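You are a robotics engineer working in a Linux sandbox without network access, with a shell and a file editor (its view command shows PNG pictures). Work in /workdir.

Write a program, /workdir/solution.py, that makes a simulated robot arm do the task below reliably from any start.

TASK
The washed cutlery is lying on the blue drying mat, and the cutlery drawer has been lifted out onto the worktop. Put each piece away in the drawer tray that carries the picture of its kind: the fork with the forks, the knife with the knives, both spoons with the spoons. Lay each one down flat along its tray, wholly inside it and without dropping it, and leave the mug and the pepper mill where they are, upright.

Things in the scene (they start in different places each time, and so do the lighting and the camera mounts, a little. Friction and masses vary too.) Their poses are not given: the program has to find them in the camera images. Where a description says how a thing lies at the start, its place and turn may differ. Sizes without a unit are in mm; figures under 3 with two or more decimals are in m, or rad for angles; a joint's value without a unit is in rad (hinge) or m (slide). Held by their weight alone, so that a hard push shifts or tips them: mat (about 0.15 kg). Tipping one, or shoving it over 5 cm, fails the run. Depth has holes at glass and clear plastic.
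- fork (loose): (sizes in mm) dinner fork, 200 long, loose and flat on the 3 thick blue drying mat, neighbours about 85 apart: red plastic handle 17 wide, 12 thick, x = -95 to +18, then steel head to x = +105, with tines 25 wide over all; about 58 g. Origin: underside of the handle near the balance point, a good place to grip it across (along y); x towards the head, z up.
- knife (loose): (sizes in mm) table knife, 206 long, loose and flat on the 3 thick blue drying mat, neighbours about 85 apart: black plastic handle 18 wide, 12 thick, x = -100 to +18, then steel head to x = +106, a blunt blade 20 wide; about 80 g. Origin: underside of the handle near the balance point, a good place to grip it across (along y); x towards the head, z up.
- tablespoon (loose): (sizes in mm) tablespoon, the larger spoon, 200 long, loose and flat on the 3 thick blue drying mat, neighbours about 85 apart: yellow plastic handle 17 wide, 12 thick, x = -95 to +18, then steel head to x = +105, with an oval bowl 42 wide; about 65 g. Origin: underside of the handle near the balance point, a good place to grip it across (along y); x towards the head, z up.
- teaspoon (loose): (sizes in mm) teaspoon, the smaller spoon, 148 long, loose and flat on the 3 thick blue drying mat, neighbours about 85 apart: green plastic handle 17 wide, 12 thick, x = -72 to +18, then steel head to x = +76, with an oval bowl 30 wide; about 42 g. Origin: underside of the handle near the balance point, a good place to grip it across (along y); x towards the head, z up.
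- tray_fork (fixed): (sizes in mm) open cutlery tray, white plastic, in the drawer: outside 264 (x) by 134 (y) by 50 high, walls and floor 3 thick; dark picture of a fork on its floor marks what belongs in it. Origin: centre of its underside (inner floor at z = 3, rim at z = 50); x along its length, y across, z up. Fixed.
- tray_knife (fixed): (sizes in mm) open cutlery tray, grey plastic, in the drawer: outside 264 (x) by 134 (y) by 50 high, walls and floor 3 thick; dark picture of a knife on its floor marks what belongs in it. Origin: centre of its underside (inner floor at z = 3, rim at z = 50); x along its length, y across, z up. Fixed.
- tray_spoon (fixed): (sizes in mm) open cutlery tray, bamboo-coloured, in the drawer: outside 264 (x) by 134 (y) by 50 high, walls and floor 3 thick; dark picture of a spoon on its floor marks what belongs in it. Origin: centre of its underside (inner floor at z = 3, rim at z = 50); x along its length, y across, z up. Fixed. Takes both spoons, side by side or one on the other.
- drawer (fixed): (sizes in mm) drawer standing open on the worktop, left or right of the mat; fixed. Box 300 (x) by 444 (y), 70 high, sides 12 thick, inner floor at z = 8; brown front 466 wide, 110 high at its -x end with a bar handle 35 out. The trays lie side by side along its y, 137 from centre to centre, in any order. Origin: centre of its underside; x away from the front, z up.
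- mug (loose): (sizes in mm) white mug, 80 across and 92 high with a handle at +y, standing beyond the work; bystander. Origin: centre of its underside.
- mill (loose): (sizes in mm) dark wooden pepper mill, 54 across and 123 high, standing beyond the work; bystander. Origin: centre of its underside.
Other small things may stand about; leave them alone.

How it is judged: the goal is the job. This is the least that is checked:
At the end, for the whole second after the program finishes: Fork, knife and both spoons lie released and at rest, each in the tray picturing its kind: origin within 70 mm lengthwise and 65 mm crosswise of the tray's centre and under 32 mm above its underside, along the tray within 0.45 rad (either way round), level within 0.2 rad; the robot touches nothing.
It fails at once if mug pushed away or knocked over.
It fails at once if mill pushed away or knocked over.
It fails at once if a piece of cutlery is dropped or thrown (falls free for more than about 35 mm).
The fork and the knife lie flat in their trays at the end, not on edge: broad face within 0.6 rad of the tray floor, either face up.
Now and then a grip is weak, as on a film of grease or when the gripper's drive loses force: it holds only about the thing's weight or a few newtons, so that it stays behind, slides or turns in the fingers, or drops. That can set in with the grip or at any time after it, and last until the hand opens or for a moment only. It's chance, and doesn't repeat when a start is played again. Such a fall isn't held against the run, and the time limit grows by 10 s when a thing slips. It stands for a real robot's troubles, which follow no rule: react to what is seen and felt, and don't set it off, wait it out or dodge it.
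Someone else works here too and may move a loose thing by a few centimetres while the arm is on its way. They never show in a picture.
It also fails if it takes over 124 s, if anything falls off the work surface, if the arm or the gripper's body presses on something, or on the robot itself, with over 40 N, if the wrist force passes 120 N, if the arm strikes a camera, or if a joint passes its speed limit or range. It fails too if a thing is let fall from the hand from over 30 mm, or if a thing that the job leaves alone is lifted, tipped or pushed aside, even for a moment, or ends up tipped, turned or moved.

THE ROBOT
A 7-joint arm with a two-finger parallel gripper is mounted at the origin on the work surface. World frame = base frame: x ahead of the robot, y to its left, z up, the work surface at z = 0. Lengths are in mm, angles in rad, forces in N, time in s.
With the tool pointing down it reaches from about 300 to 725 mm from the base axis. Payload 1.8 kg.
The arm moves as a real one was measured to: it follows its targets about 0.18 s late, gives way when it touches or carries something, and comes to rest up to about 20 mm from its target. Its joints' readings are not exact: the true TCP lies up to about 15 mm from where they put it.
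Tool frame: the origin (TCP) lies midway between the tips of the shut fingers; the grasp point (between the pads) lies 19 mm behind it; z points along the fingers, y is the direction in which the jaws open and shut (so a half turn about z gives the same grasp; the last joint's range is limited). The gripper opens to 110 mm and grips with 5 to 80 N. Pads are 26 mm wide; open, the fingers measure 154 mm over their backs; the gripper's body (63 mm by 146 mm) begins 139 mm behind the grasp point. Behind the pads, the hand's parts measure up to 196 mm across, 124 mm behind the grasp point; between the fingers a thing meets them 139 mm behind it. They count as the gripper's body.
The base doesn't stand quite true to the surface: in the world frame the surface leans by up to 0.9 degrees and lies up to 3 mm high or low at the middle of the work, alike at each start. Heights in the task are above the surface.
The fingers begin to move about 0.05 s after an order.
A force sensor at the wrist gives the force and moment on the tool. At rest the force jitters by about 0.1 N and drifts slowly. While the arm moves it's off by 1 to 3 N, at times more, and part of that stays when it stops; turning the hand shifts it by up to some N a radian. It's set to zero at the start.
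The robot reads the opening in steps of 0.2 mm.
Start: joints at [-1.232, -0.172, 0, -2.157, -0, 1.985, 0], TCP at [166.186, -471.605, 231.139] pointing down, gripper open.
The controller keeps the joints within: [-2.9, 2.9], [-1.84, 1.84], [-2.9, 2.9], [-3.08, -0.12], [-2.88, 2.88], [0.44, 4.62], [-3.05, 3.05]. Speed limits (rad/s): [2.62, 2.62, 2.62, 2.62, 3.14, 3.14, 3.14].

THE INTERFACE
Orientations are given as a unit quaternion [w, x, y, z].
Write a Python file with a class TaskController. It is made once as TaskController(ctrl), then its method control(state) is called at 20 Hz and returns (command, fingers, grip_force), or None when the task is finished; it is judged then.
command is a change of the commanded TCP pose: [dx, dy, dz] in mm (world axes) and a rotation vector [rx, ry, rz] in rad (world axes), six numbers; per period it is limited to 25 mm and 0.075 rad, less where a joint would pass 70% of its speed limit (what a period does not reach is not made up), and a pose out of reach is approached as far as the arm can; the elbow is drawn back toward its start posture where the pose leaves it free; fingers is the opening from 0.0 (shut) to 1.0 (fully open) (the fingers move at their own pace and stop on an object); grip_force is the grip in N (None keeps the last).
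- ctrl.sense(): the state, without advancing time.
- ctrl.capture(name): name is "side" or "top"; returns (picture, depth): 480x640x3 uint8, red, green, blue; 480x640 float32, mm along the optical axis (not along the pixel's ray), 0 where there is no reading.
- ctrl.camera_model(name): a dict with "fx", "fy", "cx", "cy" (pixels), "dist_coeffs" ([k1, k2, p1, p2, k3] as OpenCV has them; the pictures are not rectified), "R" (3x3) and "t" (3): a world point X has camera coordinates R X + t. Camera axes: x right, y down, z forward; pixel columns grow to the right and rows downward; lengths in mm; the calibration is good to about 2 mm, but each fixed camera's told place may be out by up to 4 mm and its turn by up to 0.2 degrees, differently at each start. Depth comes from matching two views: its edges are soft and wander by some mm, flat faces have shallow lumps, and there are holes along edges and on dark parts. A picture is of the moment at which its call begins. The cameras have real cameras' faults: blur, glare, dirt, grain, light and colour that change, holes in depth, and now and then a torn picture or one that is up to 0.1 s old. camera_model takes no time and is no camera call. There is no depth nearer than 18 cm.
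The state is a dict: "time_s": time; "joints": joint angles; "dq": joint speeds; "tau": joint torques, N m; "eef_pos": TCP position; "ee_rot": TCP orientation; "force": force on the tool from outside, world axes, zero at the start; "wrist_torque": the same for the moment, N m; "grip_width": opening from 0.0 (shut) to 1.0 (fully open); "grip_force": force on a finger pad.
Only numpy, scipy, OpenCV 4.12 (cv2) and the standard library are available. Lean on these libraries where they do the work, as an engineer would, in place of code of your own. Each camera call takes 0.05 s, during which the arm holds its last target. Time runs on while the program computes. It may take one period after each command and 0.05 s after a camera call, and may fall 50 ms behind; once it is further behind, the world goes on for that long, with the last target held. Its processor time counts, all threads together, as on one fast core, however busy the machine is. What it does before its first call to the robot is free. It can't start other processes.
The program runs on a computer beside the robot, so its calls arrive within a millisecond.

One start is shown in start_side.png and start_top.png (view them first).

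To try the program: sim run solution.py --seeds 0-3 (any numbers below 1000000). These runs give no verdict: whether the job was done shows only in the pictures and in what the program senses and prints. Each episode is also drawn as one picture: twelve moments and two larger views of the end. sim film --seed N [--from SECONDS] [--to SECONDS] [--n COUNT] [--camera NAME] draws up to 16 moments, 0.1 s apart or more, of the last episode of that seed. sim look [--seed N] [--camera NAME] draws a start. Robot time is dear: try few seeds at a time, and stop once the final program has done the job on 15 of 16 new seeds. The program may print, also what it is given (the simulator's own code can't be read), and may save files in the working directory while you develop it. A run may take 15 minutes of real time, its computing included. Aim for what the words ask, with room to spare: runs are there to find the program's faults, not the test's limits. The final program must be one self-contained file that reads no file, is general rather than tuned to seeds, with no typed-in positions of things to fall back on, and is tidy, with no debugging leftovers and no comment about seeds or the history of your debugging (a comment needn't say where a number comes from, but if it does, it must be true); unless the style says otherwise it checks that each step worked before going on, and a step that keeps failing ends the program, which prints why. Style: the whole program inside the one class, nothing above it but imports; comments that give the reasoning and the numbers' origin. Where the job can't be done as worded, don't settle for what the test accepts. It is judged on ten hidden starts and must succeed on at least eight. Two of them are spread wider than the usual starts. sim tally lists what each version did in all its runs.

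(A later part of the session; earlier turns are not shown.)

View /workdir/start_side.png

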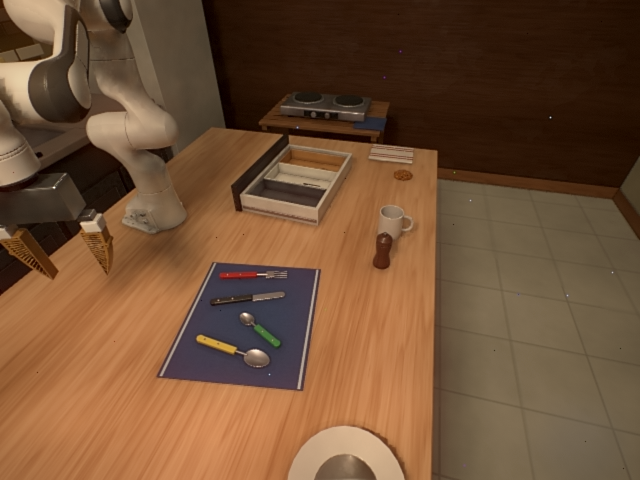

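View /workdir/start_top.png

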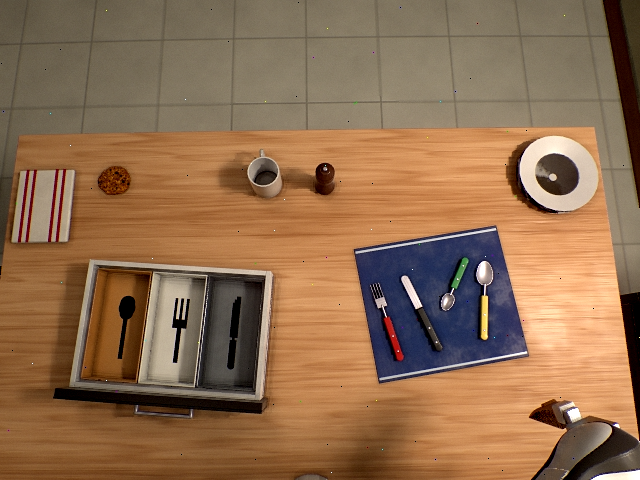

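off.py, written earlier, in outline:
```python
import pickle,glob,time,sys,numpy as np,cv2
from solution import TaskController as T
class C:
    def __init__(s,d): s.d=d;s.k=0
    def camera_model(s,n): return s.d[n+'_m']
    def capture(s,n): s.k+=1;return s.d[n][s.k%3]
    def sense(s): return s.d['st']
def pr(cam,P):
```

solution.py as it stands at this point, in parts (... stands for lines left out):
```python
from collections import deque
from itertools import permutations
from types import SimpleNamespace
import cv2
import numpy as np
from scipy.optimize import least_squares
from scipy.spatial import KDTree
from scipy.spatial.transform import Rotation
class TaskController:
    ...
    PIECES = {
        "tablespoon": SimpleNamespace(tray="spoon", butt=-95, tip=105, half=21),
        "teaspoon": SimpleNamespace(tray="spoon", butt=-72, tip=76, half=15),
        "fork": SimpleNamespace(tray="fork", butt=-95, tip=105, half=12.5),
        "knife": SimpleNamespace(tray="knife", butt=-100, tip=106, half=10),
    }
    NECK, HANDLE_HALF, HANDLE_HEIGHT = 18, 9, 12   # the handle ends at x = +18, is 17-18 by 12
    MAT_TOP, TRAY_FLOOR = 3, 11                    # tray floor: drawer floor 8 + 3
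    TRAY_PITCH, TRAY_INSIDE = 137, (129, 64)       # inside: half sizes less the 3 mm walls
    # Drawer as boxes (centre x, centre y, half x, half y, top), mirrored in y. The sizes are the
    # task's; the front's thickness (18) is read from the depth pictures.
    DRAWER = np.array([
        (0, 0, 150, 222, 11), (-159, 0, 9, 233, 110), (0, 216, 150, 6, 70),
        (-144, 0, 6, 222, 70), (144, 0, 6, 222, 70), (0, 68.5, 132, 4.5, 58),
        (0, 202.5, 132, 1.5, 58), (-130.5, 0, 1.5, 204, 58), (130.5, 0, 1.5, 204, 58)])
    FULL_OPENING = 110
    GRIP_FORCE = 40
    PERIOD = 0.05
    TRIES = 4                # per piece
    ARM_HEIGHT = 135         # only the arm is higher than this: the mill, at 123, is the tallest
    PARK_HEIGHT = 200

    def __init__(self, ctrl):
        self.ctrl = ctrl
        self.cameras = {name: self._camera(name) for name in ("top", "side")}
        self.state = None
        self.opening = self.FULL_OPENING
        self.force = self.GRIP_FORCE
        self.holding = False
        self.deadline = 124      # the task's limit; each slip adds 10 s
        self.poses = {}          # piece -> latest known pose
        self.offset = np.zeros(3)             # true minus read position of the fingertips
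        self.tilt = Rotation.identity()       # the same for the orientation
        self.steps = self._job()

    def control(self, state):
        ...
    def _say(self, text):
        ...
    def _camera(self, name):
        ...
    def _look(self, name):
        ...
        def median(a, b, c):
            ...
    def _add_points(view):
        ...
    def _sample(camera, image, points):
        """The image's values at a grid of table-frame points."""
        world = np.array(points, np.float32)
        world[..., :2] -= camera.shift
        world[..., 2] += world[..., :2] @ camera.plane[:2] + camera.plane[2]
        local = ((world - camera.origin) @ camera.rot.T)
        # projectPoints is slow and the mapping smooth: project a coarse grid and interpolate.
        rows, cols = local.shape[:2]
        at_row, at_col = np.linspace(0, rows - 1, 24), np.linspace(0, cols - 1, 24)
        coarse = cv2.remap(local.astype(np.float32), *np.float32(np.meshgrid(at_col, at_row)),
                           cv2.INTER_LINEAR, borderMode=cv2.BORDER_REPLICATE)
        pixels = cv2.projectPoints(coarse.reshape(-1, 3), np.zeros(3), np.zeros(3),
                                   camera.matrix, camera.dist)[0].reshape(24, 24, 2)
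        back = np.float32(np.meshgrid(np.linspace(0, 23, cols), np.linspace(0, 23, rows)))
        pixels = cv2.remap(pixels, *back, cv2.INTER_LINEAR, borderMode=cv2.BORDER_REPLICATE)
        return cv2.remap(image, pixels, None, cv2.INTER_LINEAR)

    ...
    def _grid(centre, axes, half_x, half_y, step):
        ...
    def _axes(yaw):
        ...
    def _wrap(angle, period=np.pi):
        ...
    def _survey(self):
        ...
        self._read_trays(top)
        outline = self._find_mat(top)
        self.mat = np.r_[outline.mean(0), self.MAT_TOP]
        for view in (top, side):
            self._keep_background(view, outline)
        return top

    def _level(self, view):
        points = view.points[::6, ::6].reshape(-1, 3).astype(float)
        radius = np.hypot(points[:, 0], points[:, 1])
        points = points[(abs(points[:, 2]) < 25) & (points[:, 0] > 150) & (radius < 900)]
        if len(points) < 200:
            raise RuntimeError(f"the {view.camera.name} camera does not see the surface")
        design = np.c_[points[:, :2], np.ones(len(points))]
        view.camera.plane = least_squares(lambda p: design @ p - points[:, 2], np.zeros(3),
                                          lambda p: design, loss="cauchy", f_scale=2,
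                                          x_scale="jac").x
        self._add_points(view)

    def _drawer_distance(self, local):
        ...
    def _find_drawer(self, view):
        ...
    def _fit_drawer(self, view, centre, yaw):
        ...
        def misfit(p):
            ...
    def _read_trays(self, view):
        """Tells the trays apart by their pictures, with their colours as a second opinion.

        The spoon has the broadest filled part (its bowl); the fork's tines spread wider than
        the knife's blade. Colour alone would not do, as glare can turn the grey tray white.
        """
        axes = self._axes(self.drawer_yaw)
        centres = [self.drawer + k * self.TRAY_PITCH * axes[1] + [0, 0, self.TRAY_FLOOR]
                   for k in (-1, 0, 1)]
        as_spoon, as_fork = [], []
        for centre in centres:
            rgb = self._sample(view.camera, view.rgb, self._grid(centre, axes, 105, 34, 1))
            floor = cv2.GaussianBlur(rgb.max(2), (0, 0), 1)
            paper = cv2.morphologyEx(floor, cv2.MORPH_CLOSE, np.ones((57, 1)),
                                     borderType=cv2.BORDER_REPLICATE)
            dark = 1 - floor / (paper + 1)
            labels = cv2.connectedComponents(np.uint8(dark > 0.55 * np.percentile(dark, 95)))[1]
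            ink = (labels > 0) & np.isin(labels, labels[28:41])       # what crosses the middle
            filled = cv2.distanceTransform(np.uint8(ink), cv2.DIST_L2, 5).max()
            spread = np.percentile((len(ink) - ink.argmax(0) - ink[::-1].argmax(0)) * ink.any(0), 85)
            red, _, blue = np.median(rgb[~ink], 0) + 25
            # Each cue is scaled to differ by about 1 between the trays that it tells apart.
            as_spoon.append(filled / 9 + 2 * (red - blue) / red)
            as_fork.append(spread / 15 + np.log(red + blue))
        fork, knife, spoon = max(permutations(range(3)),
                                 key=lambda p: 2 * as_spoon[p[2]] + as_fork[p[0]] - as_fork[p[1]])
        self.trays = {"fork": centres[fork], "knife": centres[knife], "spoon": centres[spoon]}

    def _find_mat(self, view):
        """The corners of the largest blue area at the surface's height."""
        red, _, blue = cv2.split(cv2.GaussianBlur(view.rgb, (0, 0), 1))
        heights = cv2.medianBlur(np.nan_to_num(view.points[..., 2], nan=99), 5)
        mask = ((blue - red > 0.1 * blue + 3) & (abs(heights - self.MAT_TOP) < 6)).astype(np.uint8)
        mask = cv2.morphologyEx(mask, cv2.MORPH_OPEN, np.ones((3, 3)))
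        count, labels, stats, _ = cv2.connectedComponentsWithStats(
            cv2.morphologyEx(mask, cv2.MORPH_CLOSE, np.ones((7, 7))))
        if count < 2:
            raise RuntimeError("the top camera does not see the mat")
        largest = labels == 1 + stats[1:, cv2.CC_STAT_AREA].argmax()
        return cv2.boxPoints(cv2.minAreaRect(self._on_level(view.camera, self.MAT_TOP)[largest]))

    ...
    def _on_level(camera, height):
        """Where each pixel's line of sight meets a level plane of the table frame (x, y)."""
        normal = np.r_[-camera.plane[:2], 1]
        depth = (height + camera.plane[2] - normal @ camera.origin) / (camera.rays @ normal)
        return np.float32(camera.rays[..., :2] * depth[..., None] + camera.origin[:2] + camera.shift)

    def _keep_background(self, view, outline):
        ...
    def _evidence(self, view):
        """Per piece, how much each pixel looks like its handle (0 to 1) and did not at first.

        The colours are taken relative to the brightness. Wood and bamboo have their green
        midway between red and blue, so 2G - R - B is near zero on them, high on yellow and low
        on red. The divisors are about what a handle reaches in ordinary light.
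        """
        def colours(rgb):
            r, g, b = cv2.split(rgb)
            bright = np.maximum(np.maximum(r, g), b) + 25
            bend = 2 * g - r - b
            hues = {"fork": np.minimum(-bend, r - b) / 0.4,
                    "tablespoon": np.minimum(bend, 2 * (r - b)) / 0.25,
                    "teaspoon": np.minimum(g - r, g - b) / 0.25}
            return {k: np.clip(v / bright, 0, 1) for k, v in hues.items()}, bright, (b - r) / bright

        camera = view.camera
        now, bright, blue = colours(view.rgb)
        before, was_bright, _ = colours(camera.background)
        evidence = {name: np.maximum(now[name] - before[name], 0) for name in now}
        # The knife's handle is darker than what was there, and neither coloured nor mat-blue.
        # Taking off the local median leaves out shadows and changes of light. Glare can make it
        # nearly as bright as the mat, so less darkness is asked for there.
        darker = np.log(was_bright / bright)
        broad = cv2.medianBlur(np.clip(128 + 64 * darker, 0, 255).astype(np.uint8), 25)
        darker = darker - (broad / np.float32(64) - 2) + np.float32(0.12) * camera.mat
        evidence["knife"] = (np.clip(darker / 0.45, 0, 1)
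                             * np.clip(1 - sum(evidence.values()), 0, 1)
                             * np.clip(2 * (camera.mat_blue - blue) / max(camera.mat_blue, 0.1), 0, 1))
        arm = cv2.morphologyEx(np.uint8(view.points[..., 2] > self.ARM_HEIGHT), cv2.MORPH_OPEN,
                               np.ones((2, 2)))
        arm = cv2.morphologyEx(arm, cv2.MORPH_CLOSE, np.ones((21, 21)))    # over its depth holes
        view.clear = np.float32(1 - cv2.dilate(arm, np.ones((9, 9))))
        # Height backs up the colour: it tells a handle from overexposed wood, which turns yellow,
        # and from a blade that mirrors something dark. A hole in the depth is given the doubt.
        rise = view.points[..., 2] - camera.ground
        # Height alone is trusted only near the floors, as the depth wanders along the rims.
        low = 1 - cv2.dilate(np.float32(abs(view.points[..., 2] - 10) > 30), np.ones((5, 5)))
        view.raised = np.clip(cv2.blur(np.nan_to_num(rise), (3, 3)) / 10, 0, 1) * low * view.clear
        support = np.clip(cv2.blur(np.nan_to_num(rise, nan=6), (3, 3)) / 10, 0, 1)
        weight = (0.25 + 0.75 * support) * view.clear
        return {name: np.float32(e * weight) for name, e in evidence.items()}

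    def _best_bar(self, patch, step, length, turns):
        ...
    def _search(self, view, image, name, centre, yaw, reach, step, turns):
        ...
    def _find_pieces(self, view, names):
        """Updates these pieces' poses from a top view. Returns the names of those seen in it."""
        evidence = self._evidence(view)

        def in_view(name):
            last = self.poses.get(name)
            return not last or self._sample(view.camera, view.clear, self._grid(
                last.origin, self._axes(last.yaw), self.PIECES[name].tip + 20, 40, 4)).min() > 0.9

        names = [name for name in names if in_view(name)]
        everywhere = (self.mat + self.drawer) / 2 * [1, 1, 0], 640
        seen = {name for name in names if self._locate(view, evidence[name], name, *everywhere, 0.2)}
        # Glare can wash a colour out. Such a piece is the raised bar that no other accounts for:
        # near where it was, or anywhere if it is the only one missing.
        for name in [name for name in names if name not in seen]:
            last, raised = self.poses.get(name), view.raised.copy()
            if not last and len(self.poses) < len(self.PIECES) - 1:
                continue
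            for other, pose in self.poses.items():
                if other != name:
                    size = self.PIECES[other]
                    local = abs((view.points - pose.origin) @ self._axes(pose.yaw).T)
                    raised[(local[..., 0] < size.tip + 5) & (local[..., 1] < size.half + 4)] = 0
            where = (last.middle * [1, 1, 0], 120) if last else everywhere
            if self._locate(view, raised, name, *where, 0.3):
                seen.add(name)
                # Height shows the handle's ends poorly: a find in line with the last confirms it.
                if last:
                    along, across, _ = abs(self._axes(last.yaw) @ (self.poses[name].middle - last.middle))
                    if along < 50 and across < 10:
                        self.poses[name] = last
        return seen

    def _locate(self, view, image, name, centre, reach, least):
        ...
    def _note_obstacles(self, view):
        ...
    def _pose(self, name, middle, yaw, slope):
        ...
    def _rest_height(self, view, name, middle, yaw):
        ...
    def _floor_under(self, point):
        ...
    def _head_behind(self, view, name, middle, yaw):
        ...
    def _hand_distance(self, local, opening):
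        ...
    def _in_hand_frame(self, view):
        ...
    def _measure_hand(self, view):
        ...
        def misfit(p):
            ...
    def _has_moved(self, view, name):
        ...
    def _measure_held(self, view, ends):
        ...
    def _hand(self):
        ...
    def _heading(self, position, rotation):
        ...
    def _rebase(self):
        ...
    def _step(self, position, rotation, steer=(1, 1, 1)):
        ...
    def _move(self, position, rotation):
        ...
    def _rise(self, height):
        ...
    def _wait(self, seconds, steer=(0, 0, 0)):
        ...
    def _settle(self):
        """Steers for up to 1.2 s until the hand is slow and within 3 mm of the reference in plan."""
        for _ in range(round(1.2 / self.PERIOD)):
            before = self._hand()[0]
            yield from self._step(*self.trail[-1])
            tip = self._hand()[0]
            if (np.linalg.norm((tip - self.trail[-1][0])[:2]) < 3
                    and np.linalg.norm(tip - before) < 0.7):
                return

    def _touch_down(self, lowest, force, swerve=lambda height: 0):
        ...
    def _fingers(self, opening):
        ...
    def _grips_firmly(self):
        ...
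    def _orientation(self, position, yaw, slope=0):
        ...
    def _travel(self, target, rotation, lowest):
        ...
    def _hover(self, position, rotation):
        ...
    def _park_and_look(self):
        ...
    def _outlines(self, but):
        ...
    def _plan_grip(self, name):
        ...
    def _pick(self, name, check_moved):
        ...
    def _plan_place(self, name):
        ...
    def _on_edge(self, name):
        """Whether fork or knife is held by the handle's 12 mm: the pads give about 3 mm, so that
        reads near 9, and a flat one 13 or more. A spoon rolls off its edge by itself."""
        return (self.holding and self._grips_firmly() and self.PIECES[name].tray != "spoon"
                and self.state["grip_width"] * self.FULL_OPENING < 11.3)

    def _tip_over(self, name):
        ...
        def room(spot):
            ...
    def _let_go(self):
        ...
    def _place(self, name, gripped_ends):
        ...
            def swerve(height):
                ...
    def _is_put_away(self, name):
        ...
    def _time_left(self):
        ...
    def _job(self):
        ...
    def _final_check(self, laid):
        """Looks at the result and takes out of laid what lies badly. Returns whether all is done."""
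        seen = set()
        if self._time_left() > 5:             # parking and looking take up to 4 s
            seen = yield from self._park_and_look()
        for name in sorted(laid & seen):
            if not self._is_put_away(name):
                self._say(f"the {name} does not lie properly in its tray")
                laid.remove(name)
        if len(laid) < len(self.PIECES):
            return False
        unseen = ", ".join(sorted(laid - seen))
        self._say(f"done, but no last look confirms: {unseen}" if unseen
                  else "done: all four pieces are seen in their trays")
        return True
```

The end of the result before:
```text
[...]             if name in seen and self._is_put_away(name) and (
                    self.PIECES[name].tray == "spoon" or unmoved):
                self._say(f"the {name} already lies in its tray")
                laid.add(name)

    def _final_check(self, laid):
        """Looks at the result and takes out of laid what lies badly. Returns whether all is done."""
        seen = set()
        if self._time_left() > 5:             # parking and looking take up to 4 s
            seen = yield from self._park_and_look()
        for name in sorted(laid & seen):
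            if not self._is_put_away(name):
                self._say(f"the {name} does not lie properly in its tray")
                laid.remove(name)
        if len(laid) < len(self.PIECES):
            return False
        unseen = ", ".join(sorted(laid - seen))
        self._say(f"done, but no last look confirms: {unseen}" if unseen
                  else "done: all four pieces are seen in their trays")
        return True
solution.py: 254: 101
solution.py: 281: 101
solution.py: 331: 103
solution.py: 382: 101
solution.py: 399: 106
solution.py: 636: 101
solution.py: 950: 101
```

```bash
cd /workdir; python3 - <<'E'
s=open('solution.py').read()
def sub(a,b):
    global s
    assert s.count(a)==1,a
    s=s.replace(a,b)
sub("""            spread = np.percentile((len(ink) - ink.argmax(0) - ink[::-1].argmax(0)) * ink.any(0), 85)
""","""            extents = (len(ink) - ink.argmax(0) - ink[::-1].argmax(0)) * ink.any(0)
            spread = np.percentile(extents, 85)
""")
sub("""        return np.float32(camera.rays[..., :2] * depth[..., None] + camera.origin[:2] + camera.shift)
""","""        world = camera.rays * depth[..., None] + camera.origin
        return np.float32(world[..., :2] + camera.shift)
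""")
sub("""        evidence["knife"] = (np.clip(darker / 0.45, 0, 1)
                             * np.clip(1 - sum(evidence.values()), 0, 1)
                             * np.clip(2 * (camera.mat_blue - blue) / max(camera.mat_blue, 0.1), 0, 1))
""","""        not_blue = 2 * (camera.mat_blue - blue) / max(camera.mat_blue, 0.1)
        evidence["knife"] = (np.clip(darker / 0.45, 0, 1) * np.clip(not_blue, 0, 1)
                             * np.clip(1 - sum(evidence.values()), 0, 1))
""")
sub("seen = {name for name in names if self._locate(view, evidence[name], name, *everywhere, 0.2)}","seen = {n for n in names if self._locate(view, evidence[n], n, *everywhere, least=0.2)}")
sub("*where, 0.3)","*where, least=0.3)")
sub("""                    along, across, _ = abs(self._axes(last.yaw) @ (self.poses[name].middle - last.middle))
""","""                    along, across, _ = abs(self._axes(last.yaw)
                                           @ (self.poses[name].middle - last.middle))
""")
sub('"""Steers for up to 1.2 s until the hand is slow and within 3 mm of the reference in plan."""','"""Steers for up to 1.2 s, until the hand is slow and within 3 mm in x and y."""')
sub('"""Looks at the result and takes out of laid what lies badly. Returns whether all is done."""','"""Looks at the result, strikes from laid what lies badly, and tells if all is done."""')
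sub("np.nan_to_num(view.points[..., 2], nan=99)","np.nan_to_num(view.points[..., 2], nan=self.MAT_TOP)")
sub('''        """Whether fork or knife is held by the handle's 12 mm: the pads give about 3 mm, so that
        reads near 9, and a flat one 13 or more. A spoon rolls off its edge by itself."""
''','''        """Whether fork or knife is held across the handle's 12 mm thickness.

        The pads give: a flat 17 mm handle reads 12.4 to 14.4, so one on edge should read under 10.
        Spoons are left out, as their broad bowls should roll them off their edges.
        """
''')
sub("local = ((world - camera.origin) @ camera.rot.T)","local = (world - camera.origin) @ camera.rot.T")
sub("    GRIP_FORCE = 40\n","    GRIP_FORCE = 40          # half the gripper's range; the pieces weigh under 1 N\n")
sub('''    def _level(self, view):
''','''    def _level(self, view):
        """Fits the surface's plane as this camera sees it; it is within 25 mm of z = 0."""
''')
sub("        self.state = None\n","        self.state = None\n        self.trail = None        # the latest reference poses of the hand, oldest first\n")
open('solution.py','w').write(s)
E
wc -l solution.py; grep -c dbg solution.py; grep -n "    def " solution.py | awk '{print $3}' | sort | uniq -d; sed -n 300,690p solution.py; python3 - <<'E'
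import pickle,glob,numpy as np
from off import T,C
for f in sorted(glob.glob('data/g*')):
    t=T(C(pickle.load(open(f,'rb'))));top=t._survey();o=t._find_mat(top)
    print(len(t._find_pieces(top,t.PIECES)),np.sort(np.linalg.norm(o[[1,3]]-o[0],axis=1)).round(),end='; ')
E
```

```text
971 solution.py
0
misfit(p):
        known = cv2.blur(np.float32(np.isfinite(heights)), (21, 21))
        around = cv2.blur(np.nan_to_num(heights), (21, 21)) / np.maximum(known, 1e-3)
        ground = cv2.medianBlur(np.where(np.isfinite(heights), heights, around), 3)
        camera.ground = np.where(mat, self.MAT_TOP, ground)

    # ---------------------------------------------------------------- finding the pieces

    def _evidence(self, view):
        """Per piece, how much each pixel looks like its handle (0 to 1) and did not at first.

        The colours are taken relative to the brightness. Wood and bamboo have their green
        midway between red and blue, so 2G - R - B is near zero on them, high on yellow and low
        on red. The divisors are about what a handle reaches in ordinary light.
        """
        def colours(rgb):
            r, g, b = cv2.split(rgb)
            bright = np.maximum(np.maximum(r, g), b) + 25
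            bend = 2 * g - r - b
            hues = {"fork": np.minimum(-bend, r - b) / 0.4,
                    "tablespoon": np.minimum(bend, 2 * (r - b)) / 0.25,
                    "teaspoon": np.minimum(g - r, g - b) / 0.25}
            return {k: np.clip(v / bright, 0, 1) for k, v in hues.items()}, bright, (b - r) / bright

        camera = view.camera
        now, bright, blue = colours(view.rgb)
        before, was_bright, _ = colours(camera.background)
        evidence = {name: np.maximum(now[name] - before[name], 0) for name in now}
        # The knife's handle is darker than what was there, and neither coloured nor mat-blue.
        # Taking off the local median leaves out shadows and changes of light. Glare can make it
        # nearly as bright as the mat, so less darkness is asked for there.
        darker = np.log(was_bright / bright)
        broad = cv2.medianBlur(np.clip(128 + 64 * darker, 0, 255).astype(np.uint8), 25)
        darker = darker - (broad / np.float32(64) - 2) + np.float32(0.12) * camera.mat
        not_blue = 2 * (camera.mat_blue - blue) / max(camera.mat_blue, 0.1)
        evidence["knife"] = (np.clip(darker / 0.45, 0, 1) * np.clip(not_blue, 0, 1)
                             * np.clip(1 - sum(evidence.values()), 0, 1))
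        arm = cv2.morphologyEx(np.uint8(view.points[..., 2] > self.ARM_HEIGHT), cv2.MORPH_OPEN,
                               np.ones((2, 2)))
        arm = cv2.morphologyEx(arm, cv2.MORPH_CLOSE, np.ones((21, 21)))    # over its depth holes
        view.clear = np.float32(1 - cv2.dilate(arm, np.ones((9, 9))))
        # Height backs up the colour: it tells a handle from overexposed wood, which turns yellow,
        # and from a blade that mirrors something dark. A hole in the depth is given the doubt.
        rise = view.points[..., 2] - camera.ground
        # Height alone is trusted only near the floors, as the depth wanders along the rims.
        low = 1 - cv2.dilate(np.float32(abs(view.points[..., 2] - 10) > 30), np.ones((5, 5)))
        view.raised = np.clip(cv2.blur(np.nan_to_num(rise), (3, 3)) / 10, 0, 1) * low * view.clear
        support = np.clip(cv2.blur(np.nan_to_num(rise, nan=6), (3, 3)) / 10, 0, 1)
        weight = (0.25 + 0.75 * support) * view.clear
        return {name: np.float32(e * weight) for name, e in evidence.items()}

    def _best_bar(self, patch, step, length, turns):
        """Best handle-sized bar in a patch: (contrast, x, y from the patch's middle, turn).

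        The contrast is against the stronger flank, so that edges and broad areas do not count.
        """
        middle = (np.array(patch.shape[::-1]) - 1) / 2
        size = int(length / step) | 1, int(2 * self.HANDLE_HALF / step) | 1
        flank = round(20 / step)
        bars = []
        for turn in turns:
            warp = cv2.getRotationMatrix2D(tuple(middle), np.degrees(turn), 1)
            mean = cv2.blur(cv2.warpAffine(patch, warp, patch.shape[::-1]), size,
                            borderType=cv2.BORDER_CONSTANT)
            contrast = mean - np.maximum(np.roll(mean, flank, 0), np.roll(mean, -flank, 0))
            _, score, _, at = cv2.minMaxLoc(cv2.blur(contrast, (3, 3)))
            bars.append((score, *((at - middle) * step @ self._axes(turn)[:2, :2]), turn))
        return max(bars)

    def _search(self, view, image, name, centre, yaw, reach, step, turns):
        """Looks for a handle in a level patch. Returns its contrast, middle and direction."""
        axes = self._axes(yaw)
        patch = self._sample(view.camera, image, self._grid(centre, axes, reach, reach, step))
        score, x, y, turn = self._best_bar(patch, step, self.NECK - self.PIECES[name].butt, turns)
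        return score, centre + x * axes[0] + y * axes[1], yaw + turn

    def _find_pieces(self, view, names):
        """Updates these pieces' poses from a top view. Returns the names of those seen in it."""
        evidence = self._evidence(view)

        def in_view(name):
            last = self.poses.get(name)
            return not last or self._sample(view.camera, view.clear, self._grid(
                last.origin, self._axes(last.yaw), self.PIECES[name].tip + 20, 40, 4)).min() > 0.9

        names = [name for name in names if in_view(name)]
        everywhere = (self.mat + self.drawer) / 2 * [1, 1, 0], 640
        seen = {n for n in names if self._locate(view, evidence[n], n, *everywhere, least=0.2)}
        # Glare can wash a colour out. Such a piece is the raised bar that no other accounts for:
        # near where it was, or anywhere if it is the only one missing.
        for name in [name for name in names if name not in seen]:
            last, raised = self.poses.get(name), view.raised.copy()
            if not last and len(self.poses) < len(self.PIECES) - 1:
                continue
            for other, pose in self.poses.items():
                if other != name:
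                    size = self.PIECES[other]
                    local = abs((view.points - pose.origin) @ self._axes(pose.yaw).T)
                    raised[(local[..., 0] < size.tip + 5) & (local[..., 1] < size.half + 4)] = 0
            where = (last.middle * [1, 1, 0], 120) if last else everywhere
            if self._locate(view, raised, name, *where, least=0.3):
                seen.add(name)
                # Height shows the handle's ends poorly: a find in line with the last confirms it.
                if last:
                    along, across, _ = abs(self._axes(last.yaw)
                                           @ (self.poses[name].middle - last.middle))
                    if along < 50 and across < 10:
                        self.poses[name] = last
        return seen

    def _locate(self, view, image, name, centre, reach, least):
        """Finds a handle roughly, then to 1 mm at its height. Notes the pose if it is distinct."""
        size, last = self.PIECES[name], self.poses.get(name)
        # 18 mm is between the tops of handles on the mat and in a tray.
        _, middle, yaw = self._search(view, image, name, centre + [0, 0, 18], 0, reach, 4,
                                      np.arange(0, np.pi, np.pi / 20))
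        middle, _ = self._rest_height(view, name, middle, yaw)
        score, middle, yaw = self._search(view, image, name, middle, yaw, 90, 1,
                                          np.linspace(-0.15, 0.15, 16))
        middle, ends = self._rest_height(view, name, middle, yaw)
        if score < least or middle[2] < self._floor_under(middle) + 3:
            return False
        slope = np.arctan((ends[1] - ends[0]) / (0.5 * (self.NECK - size.butt)))
        if last and np.linalg.norm(middle - last.middle) < 25:
            reverse = np.cos(yaw - last.yaw) < 0
        else:
            reverse = self._head_behind(view, name, middle, yaw)
        if reverse:
            yaw, slope = yaw + np.pi, -slope
        self.poses[name] = self._pose(name, middle - [0, 0, self.HANDLE_HEIGHT], yaw, slope)
        return True

    def _note_obstacles(self, view):
        """Keeps the points that stand clear of the floors and the pieces on them."""
        points = view.points[view.clear > 0][::2]
        self.obstacles = points[(points[:, 2] > 32) & (points[:, 2] < self.ARM_HEIGHT)]

    def _pose(self, name, middle, yaw, slope):
        """A pose (origin, yaw, slope up towards the head) from the handle's middle, underside."""
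        along = self._axes(yaw)[0] * np.cos(slope) + [0, 0, np.sin(slope)]
        origin = middle - along * (self.NECK + self.PIECES[name].butt) / 2
        return SimpleNamespace(origin=origin, middle=middle, along=along, yaw=yaw, slope=slope)

    def _rest_height(self, view, name, middle, yaw):
        """Slides a find along its line of sight to the handle's top; also both halves' heights."""
        length = self.NECK - self.PIECES[name].butt
        strip = self._sample(view.camera, view.points[..., 2].copy(),
                             self._grid(middle, self._axes(yaw), length / 2 - 6, 4, 2))
        halves = [half[np.isfinite(half)] for half in np.array_split(strip, 2, axis=1)]
        ends = [np.median(half) if len(half) > 5 else np.nan for half in halves]
        if np.isnan(ends).any():                # a hole in the depth: take it as lying flat
            ends = [self._floor_under(middle) + self.HANDLE_HEIGHT] * 2
        sight = middle - view.camera.origin
        return middle + sight * (np.mean(ends) - middle[2]) / sight[2], ends

    def _floor_under(self, point):
        local = self._axes(self.drawer_yaw) @ (point - self.drawer)
        return self.TRAY_FLOOR if (abs(local[:2]) < self.DRAWER[0, 2:4]).all() else self.MAT_TOP

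    def _head_behind(self, view, name, middle, yaw):
        """Whether the head is at the handle's far end from yaw: it shows as a new ridge there."""
        size = self.PIECES[name]
        change = np.log((view.rgb + 25) / (view.camera.background + 25))
        head = size.tip - self.NECK
        ridges = []
        for heading in (yaw, yaw + np.pi):
            axes = self._axes(heading)
            centre = middle + axes[0] * (self.NECK - size.butt + head) / 2 - [0, 0, 5]
            strip = self._sample(view.camera, change,
                                 self._grid(centre, axes, head / 2 - 5, size.half + 10, 2))
            core = strip[len(strip) // 2 - 2:len(strip) // 2 + 3]
            ridge = np.minimum(*(np.linalg.norm(core - edge, axis=2)
                                 for edge in (strip[0], strip[-1]))).max(0)
            ridges.append(np.sqrt(ridge).mean())
        return ridges[1] > ridges[0]

    # ---------------------------------------------------------------- the side camera's checks

    def _hand_distance(self, local, opening):
        """Signed distance from the hand, for points with z measured up from the fingertips.

        The sizes come from side-camera depth pictures and from touching down: a 49 by 146 box
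        from 158 to 230, and fingers 26 wide that thicken from 5 at the tip to 38.
        """
        x, y, z = abs(local[:, 0]), abs(local[:, 1]), local[:, 2]
        body = np.max([x - 24.3, y - 73, z - 230, 158 - z], 0)
        y = y - opening / 2
        finger = np.max([x - 13 - 0.01 * z, -y, (y - 5 - 0.4 * z) / 1.08, y - 38, -z, z - 122], 0)
        return np.minimum(body, finger)

    def _in_hand_frame(self, view):
        """The view's points about the fingertips: x, y as the tool's, z up along the fingers."""
        tip, rotation = self._hand()
        return (view.points.reshape(-1, 3) - np.float32(tip)) @ np.float32(rotation.as_matrix())

    def _measure_hand(self, view):
        """Fits the hand's shape to the depth and corrects the joints' readings by the result."""
        local = self._in_hand_frame(view)
        x, y, z = abs(local[:, 0]), abs(local[:, 1]), local[:, 2]
        # Fingers above the piece, the body's flanks, and its top where the wrist does not cover it.
        local = local[(x < 60) & (y < 105) & (((z > 25) & (z < 110)) | ((z > 170) & (z < 215))
                                             | ((z >= 215) & (z < 245) & (y > 52)))]
        local = local[::len(local) // 800 + 1].astype(float)
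        if len(local) < 100:
            self._say("the side camera does not see the hand: keeping the last correction")
            return
        opening = self.state["grip_width"] * self.FULL_OPENING

        def misfit(p):
            # Turns are scaled by the hand's length, and held lightly to the last correction.
            moved = Rotation.from_rotvec(-p[3:] / 200).apply(local - p[:3])
            return np.r_[self._hand_distance(moved, opening), 0.3 * p[3:]]

        fit = np.zeros(6)
        for scale in (6, 2):
            fit = least_squares(misfit, fit, loss="cauchy", f_scale=scale, ftol=1e-4).x
        if np.mean(abs(misfit(fit)) < 3) < 0.55 or np.linalg.norm(fit[:3]) > 35:
            self._say("the hand's shape does not fit: keeping the last correction")
            return
        rotation = self._hand()[1]
        self.offset = self.offset + rotation.apply(fit[:3])
        self.tilt = Rotation.from_rotvec(rotation.apply(fit[3:] / 200) * [1, 1, 0]) * self.tilt

    def _has_moved(self, view, name):
        """Whether the side camera sees the handle clearly somewhere else than it was.

        From so low an angle shadows shift a find by up to 12 mm, so less does not count.
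        """
        pose, evidence = self.poses[name], self._evidence(view)[name]
        axis = pose.middle * [1, 1, 0] + [0, 0, self.MAT_TOP + self.HANDLE_HEIGHT / 2]
        score, middle, yaw = self._search(view, evidence, name, axis, pose.yaw, 120, 1.5,
                                          np.linspace(-0.6, 0.6, 21))
        along, across, _ = abs(self._axes(pose.yaw) @ (middle - axis))
        length = self.NECK - self.PIECES[name].butt
        here, there = (self._sample(view.camera, evidence,
                                    self._grid(at, self._axes(turn), length / 2, 8, 2)).mean()
                       for at, turn in ((axis, pose.yaw), (middle, yaw)))
        return (score > 0.12 and here < 0.9 * there
                and (along > 15 or across > 12 or abs(yaw - pose.yaw) > 0.2))

    def _measure_held(self, view, ends):
        """How the piece sits in the fingers: the x of its two ends, and its slope along x.

        Holes, thin tines and the near finger can make it look shorter, so a slide counts only
        as far as one end sticks out and the other falls short.
        """
        local, points = self._in_hand_frame(view), view.points.reshape(-1, 3)
        near = (abs(local[:, 1]) < 14) & (np.hypot(local[:, 0], local[:, 2]) < 170)
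        local, points = local[near], points[near]
        free = self._drawer_distance((points - self.drawer) @ self._axes(self.drawer_yaw).T) > 18
        # Soft depth edges strew points about; unlike those of a surface they have few neighbours.
        pixel = np.linalg.norm(self._hand()[0] - view.camera.origin) / view.camera.matrix[0, 0]
        dense = KDTree(local).query_ball_point(local, 2.4 * pixel, return_length=True) >= 5
        beside = (abs(local[:, 0]) > 24) | (local[:, 2] < -15)           # not on the fingers
        spots = local[free & dense & beside][:, ::2] - [0, self.HANDLE_HEIGHT / 2]
        slopes = np.linspace(-1.5, 1.5, 101)
        along = spots @ [np.cos(slopes), np.sin(slopes)]
        across = spots @ [-np.sin(slopes), np.cos(slopes)]
        # Each half votes, so that a piece hanging a little low is not taken for a sloping one.
        votes = [np.sqrt((np.exp(-((across - lift) / 4) ** 2) * half).sum(0))
                 for lift in (-6, -3, 0, 3) for half in (along > 0, along < 0)]
        votes = np.reshape(votes, (4, 2, -1)).sum(1).max(0)
        best = votes.argmax()
        seen = np.sort(along[abs(across[:, best]) < 9, best])
        if len(seen) < 15:
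            self._say("the side camera does not show the held piece: going by the grip alone")
            return ends, 0
        shifts = seen[[1, -2]] - ends
        slide = np.median([*shifts, 0])
        return ends + (slide if abs(slide) > 6 else 0), slopes[best]

    # ---------------------------------------------------------------- moving

    def _hand(self):
        """Fingertip position and orientation in the table frame; upright has no rotation."""
        read = Rotation.from_quat(self.state["ee_rot"], scalar_first=True)
        return (self.state["eef_pos"] + self.offset,
                self.tilt * read * Rotation.from_rotvec([np.pi, 0, 0]))

    def _heading(self, position, rotation):
        """The hand's yaw, counted from the arm's direction so that it follows the last joint."""
        radial = np.arctan2(position[1], position[0])
        x_axis = rotation.apply([1, 0, 0])
        return radial + self._wrap(np.arctan2(x_axis[1], x_axis[0]) - radial, 2 * np.pi)

    def _rebase(self):
        """Takes the hand's present pose as the reference."""
        self.trail = deque([self._hand()] * 6, maxlen=6)

    def _step(self, position, rotation, steer=(1, 1, 1)):
        """One period: moves the reference on, and steers out what friction holds back.

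        Stiction leaves the arm some 6 mm short. While the reference is slow, the error against
        the reference of 0.25 s ago (the arm's lag) is fed back at about 2.5 per second.
        """
        last_position, last_rotation = self.trail[-1]
        self.trail.append((np.array(position, float), rotation))
        move, turn = position - last_position, (rotation * last_rotation.inv()).as_rotvec()
        old_position, old_rotation = self.trail[0]
        tip, now = self._hand()
        behind, twisted = old_position - tip, (old_rotation * now.inv()).as_rotvec()
        if np.linalg.norm(behind) > 90 or np.linalg.norm(twisted) > 0.4:
            raise RuntimeError("the arm does not follow its commands")
        if (np.linalg.norm(position - old_position) < 25
                and (rotation * old_rotation.inv()).magnitude() < 0.08):
            move = move + np.clip(0.13 * behind, -1.5, 1.5) * steer
            turn = turn + 0.1 * twisted * max(steer)
        yield np.r_[move, turn]
        if self.holding and self.state["grip_width"] * self.FULL_OPENING < 2:
            self.holding = False
            self.deadline += 10
            self._say("the piece has slipped out of the fingers")

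    def _move(self, position, rotation):
        """A smooth move, straight except that it keeps 360 mm from the base's axis.

        The hand turns the way that keeps the last joint in range, which need not be the shorter.
        The peak speeds (450 mm/s, 1.1 rad/s of yaw, 0.6 of lean) suit the joints' limits.
        """
        start, first = self.trail[-1]
        yaw = self._heading(position, rotation) - self._heading(start, first)
        lean = (first.inv() * Rotation.from_euler("z", -yaw) * rotation).as_rotvec()
        distance = np.linalg.norm(position - start)
        seconds = max(np.pi / 2 * max(distance / 450, abs(yaw) / 1.1, np.linalg.norm(lean) / 0.6),
                      np.sqrt(distance / 200))               # short moves: about 1 m/s^2
        nearest = min(360, np.hypot(*start[:2]), np.hypot(*position[:2]))
        for phase in np.linspace(0, np.pi, int(seconds / self.PERIOD) + 2)[1:]:
            share = (1 - np.cos(phase)) / 2
            point = start + share * (position - start)
            point[:2] *= max(1, nearest / np.hypot(*point[:2]))
            yield from self._step(point, Rotation.from_euler("z", share * yaw) * first
                                  * Rotation.from_rotvec(share * lean))

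    def _rise(self, height):
        position, rotation = self.trail[-1]
        yield from self._move(np.r_[position[:2], max(height, position[2])], rotation)

    def _wait(self, seconds, steer=(0, 0, 0)):
        for _ in range(round(seconds / self.PERIOD)):
            yield from self._step(*self.trail[-1], steer)

    def _settle(self):
        """Steers for up to 1.2 s, until the hand is slow and within 3 mm in x and y."""
        for _ in range(round(1.2 / self.PERIOD)):
            before = self._hand()[0]
            yield from self._step(*self.trail[-1])
            tip = self._hand()[0]
            if (np.linalg.norm((tip - self.trail[-1][0])[:2]) < 3
                    and np.linalg.norm(tip - before) < 0.7):
                return

    def _touch_down(self, lowest, force, swerve=lambda height: 0):
        """Lowers the hand until it feels this force or is at the lowest height, and eases off.

        Returns the height reached. At 30 mm/s the lag adds a few newtons to the force.
        swerve gives a sideways displacement for each height.
        """
        unloaded = self.state["force"][2]
        while self._hand()[0][2] > lowest and self.trail[-1][0][2] > lowest - 35:
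            if self.state["force"][2] - unloaded > force:
                yield from self._wait(0.15)             # a jolt passes, a contact stays
                if self.state["force"][2] - unloaded > 0.8 * force:
                    break
            position, rotation = self.trail[-1]
            drop = (30 if position[2] < lowest + 30 else 55) * self.PERIOD
            aside = swerve(position[2] - drop) - swerve(position[2])
            yield from self._step(position + aside - [0, 0, drop], rotation, (1, 1, 0))
        height = self._hand()[0][2]
        for _ in range(12):
            if self.state["force"][2] - unloaded < 3 or self._hand()[0][2] > height + 0.7:
                break
            position, rotation = self.trail[-1]
            yield from self._step(position + [0, 0, 1.5], rotation, (0, 0, 0))
        return height

    def _fingers(self, opening):
        """Sets the opening and waits until the fingers have stopped. Returns the opening."""
        self.opening = opening
        yield from self._wait(0.15)
        for _ in range(30):
            before = self.state["grip_width"]
            yield from self._wait(0.1)
            if abs(self.state["grip_width"] - before) * self.FULL_OPENING < 0.3:
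                break
        return self.state["grip_width"] * self.FULL_OPENING

    def _grips_firmly(self):
        return self.state["grip_force"] > self.force / 2

    def _orientation(self, position, yaw, slope=0):
        """The hand along yaw or its opposite, whichever keeps the last joint nearer its middle.

4 [336. 377.]; 4 [336. 377.]; 4 [326. 379.]; 4 [337. 377.]; 4 [338. 377.]; 4 [336. 377.]; 4 [336. 377.]; 4 [336. 377.]; 4 [326. 376.]; 4 [338. 378.]; 4 [336. 376.]; 4 [326. 375.]; 4 [325. 367.]; 4 [325. 375.]; 4 [327. 376.]; 4 [339. 380.]; 4 [337. 377.]; 4 [327. 376.]; 4 [325. 375.]; 4 [316. 376.];
```

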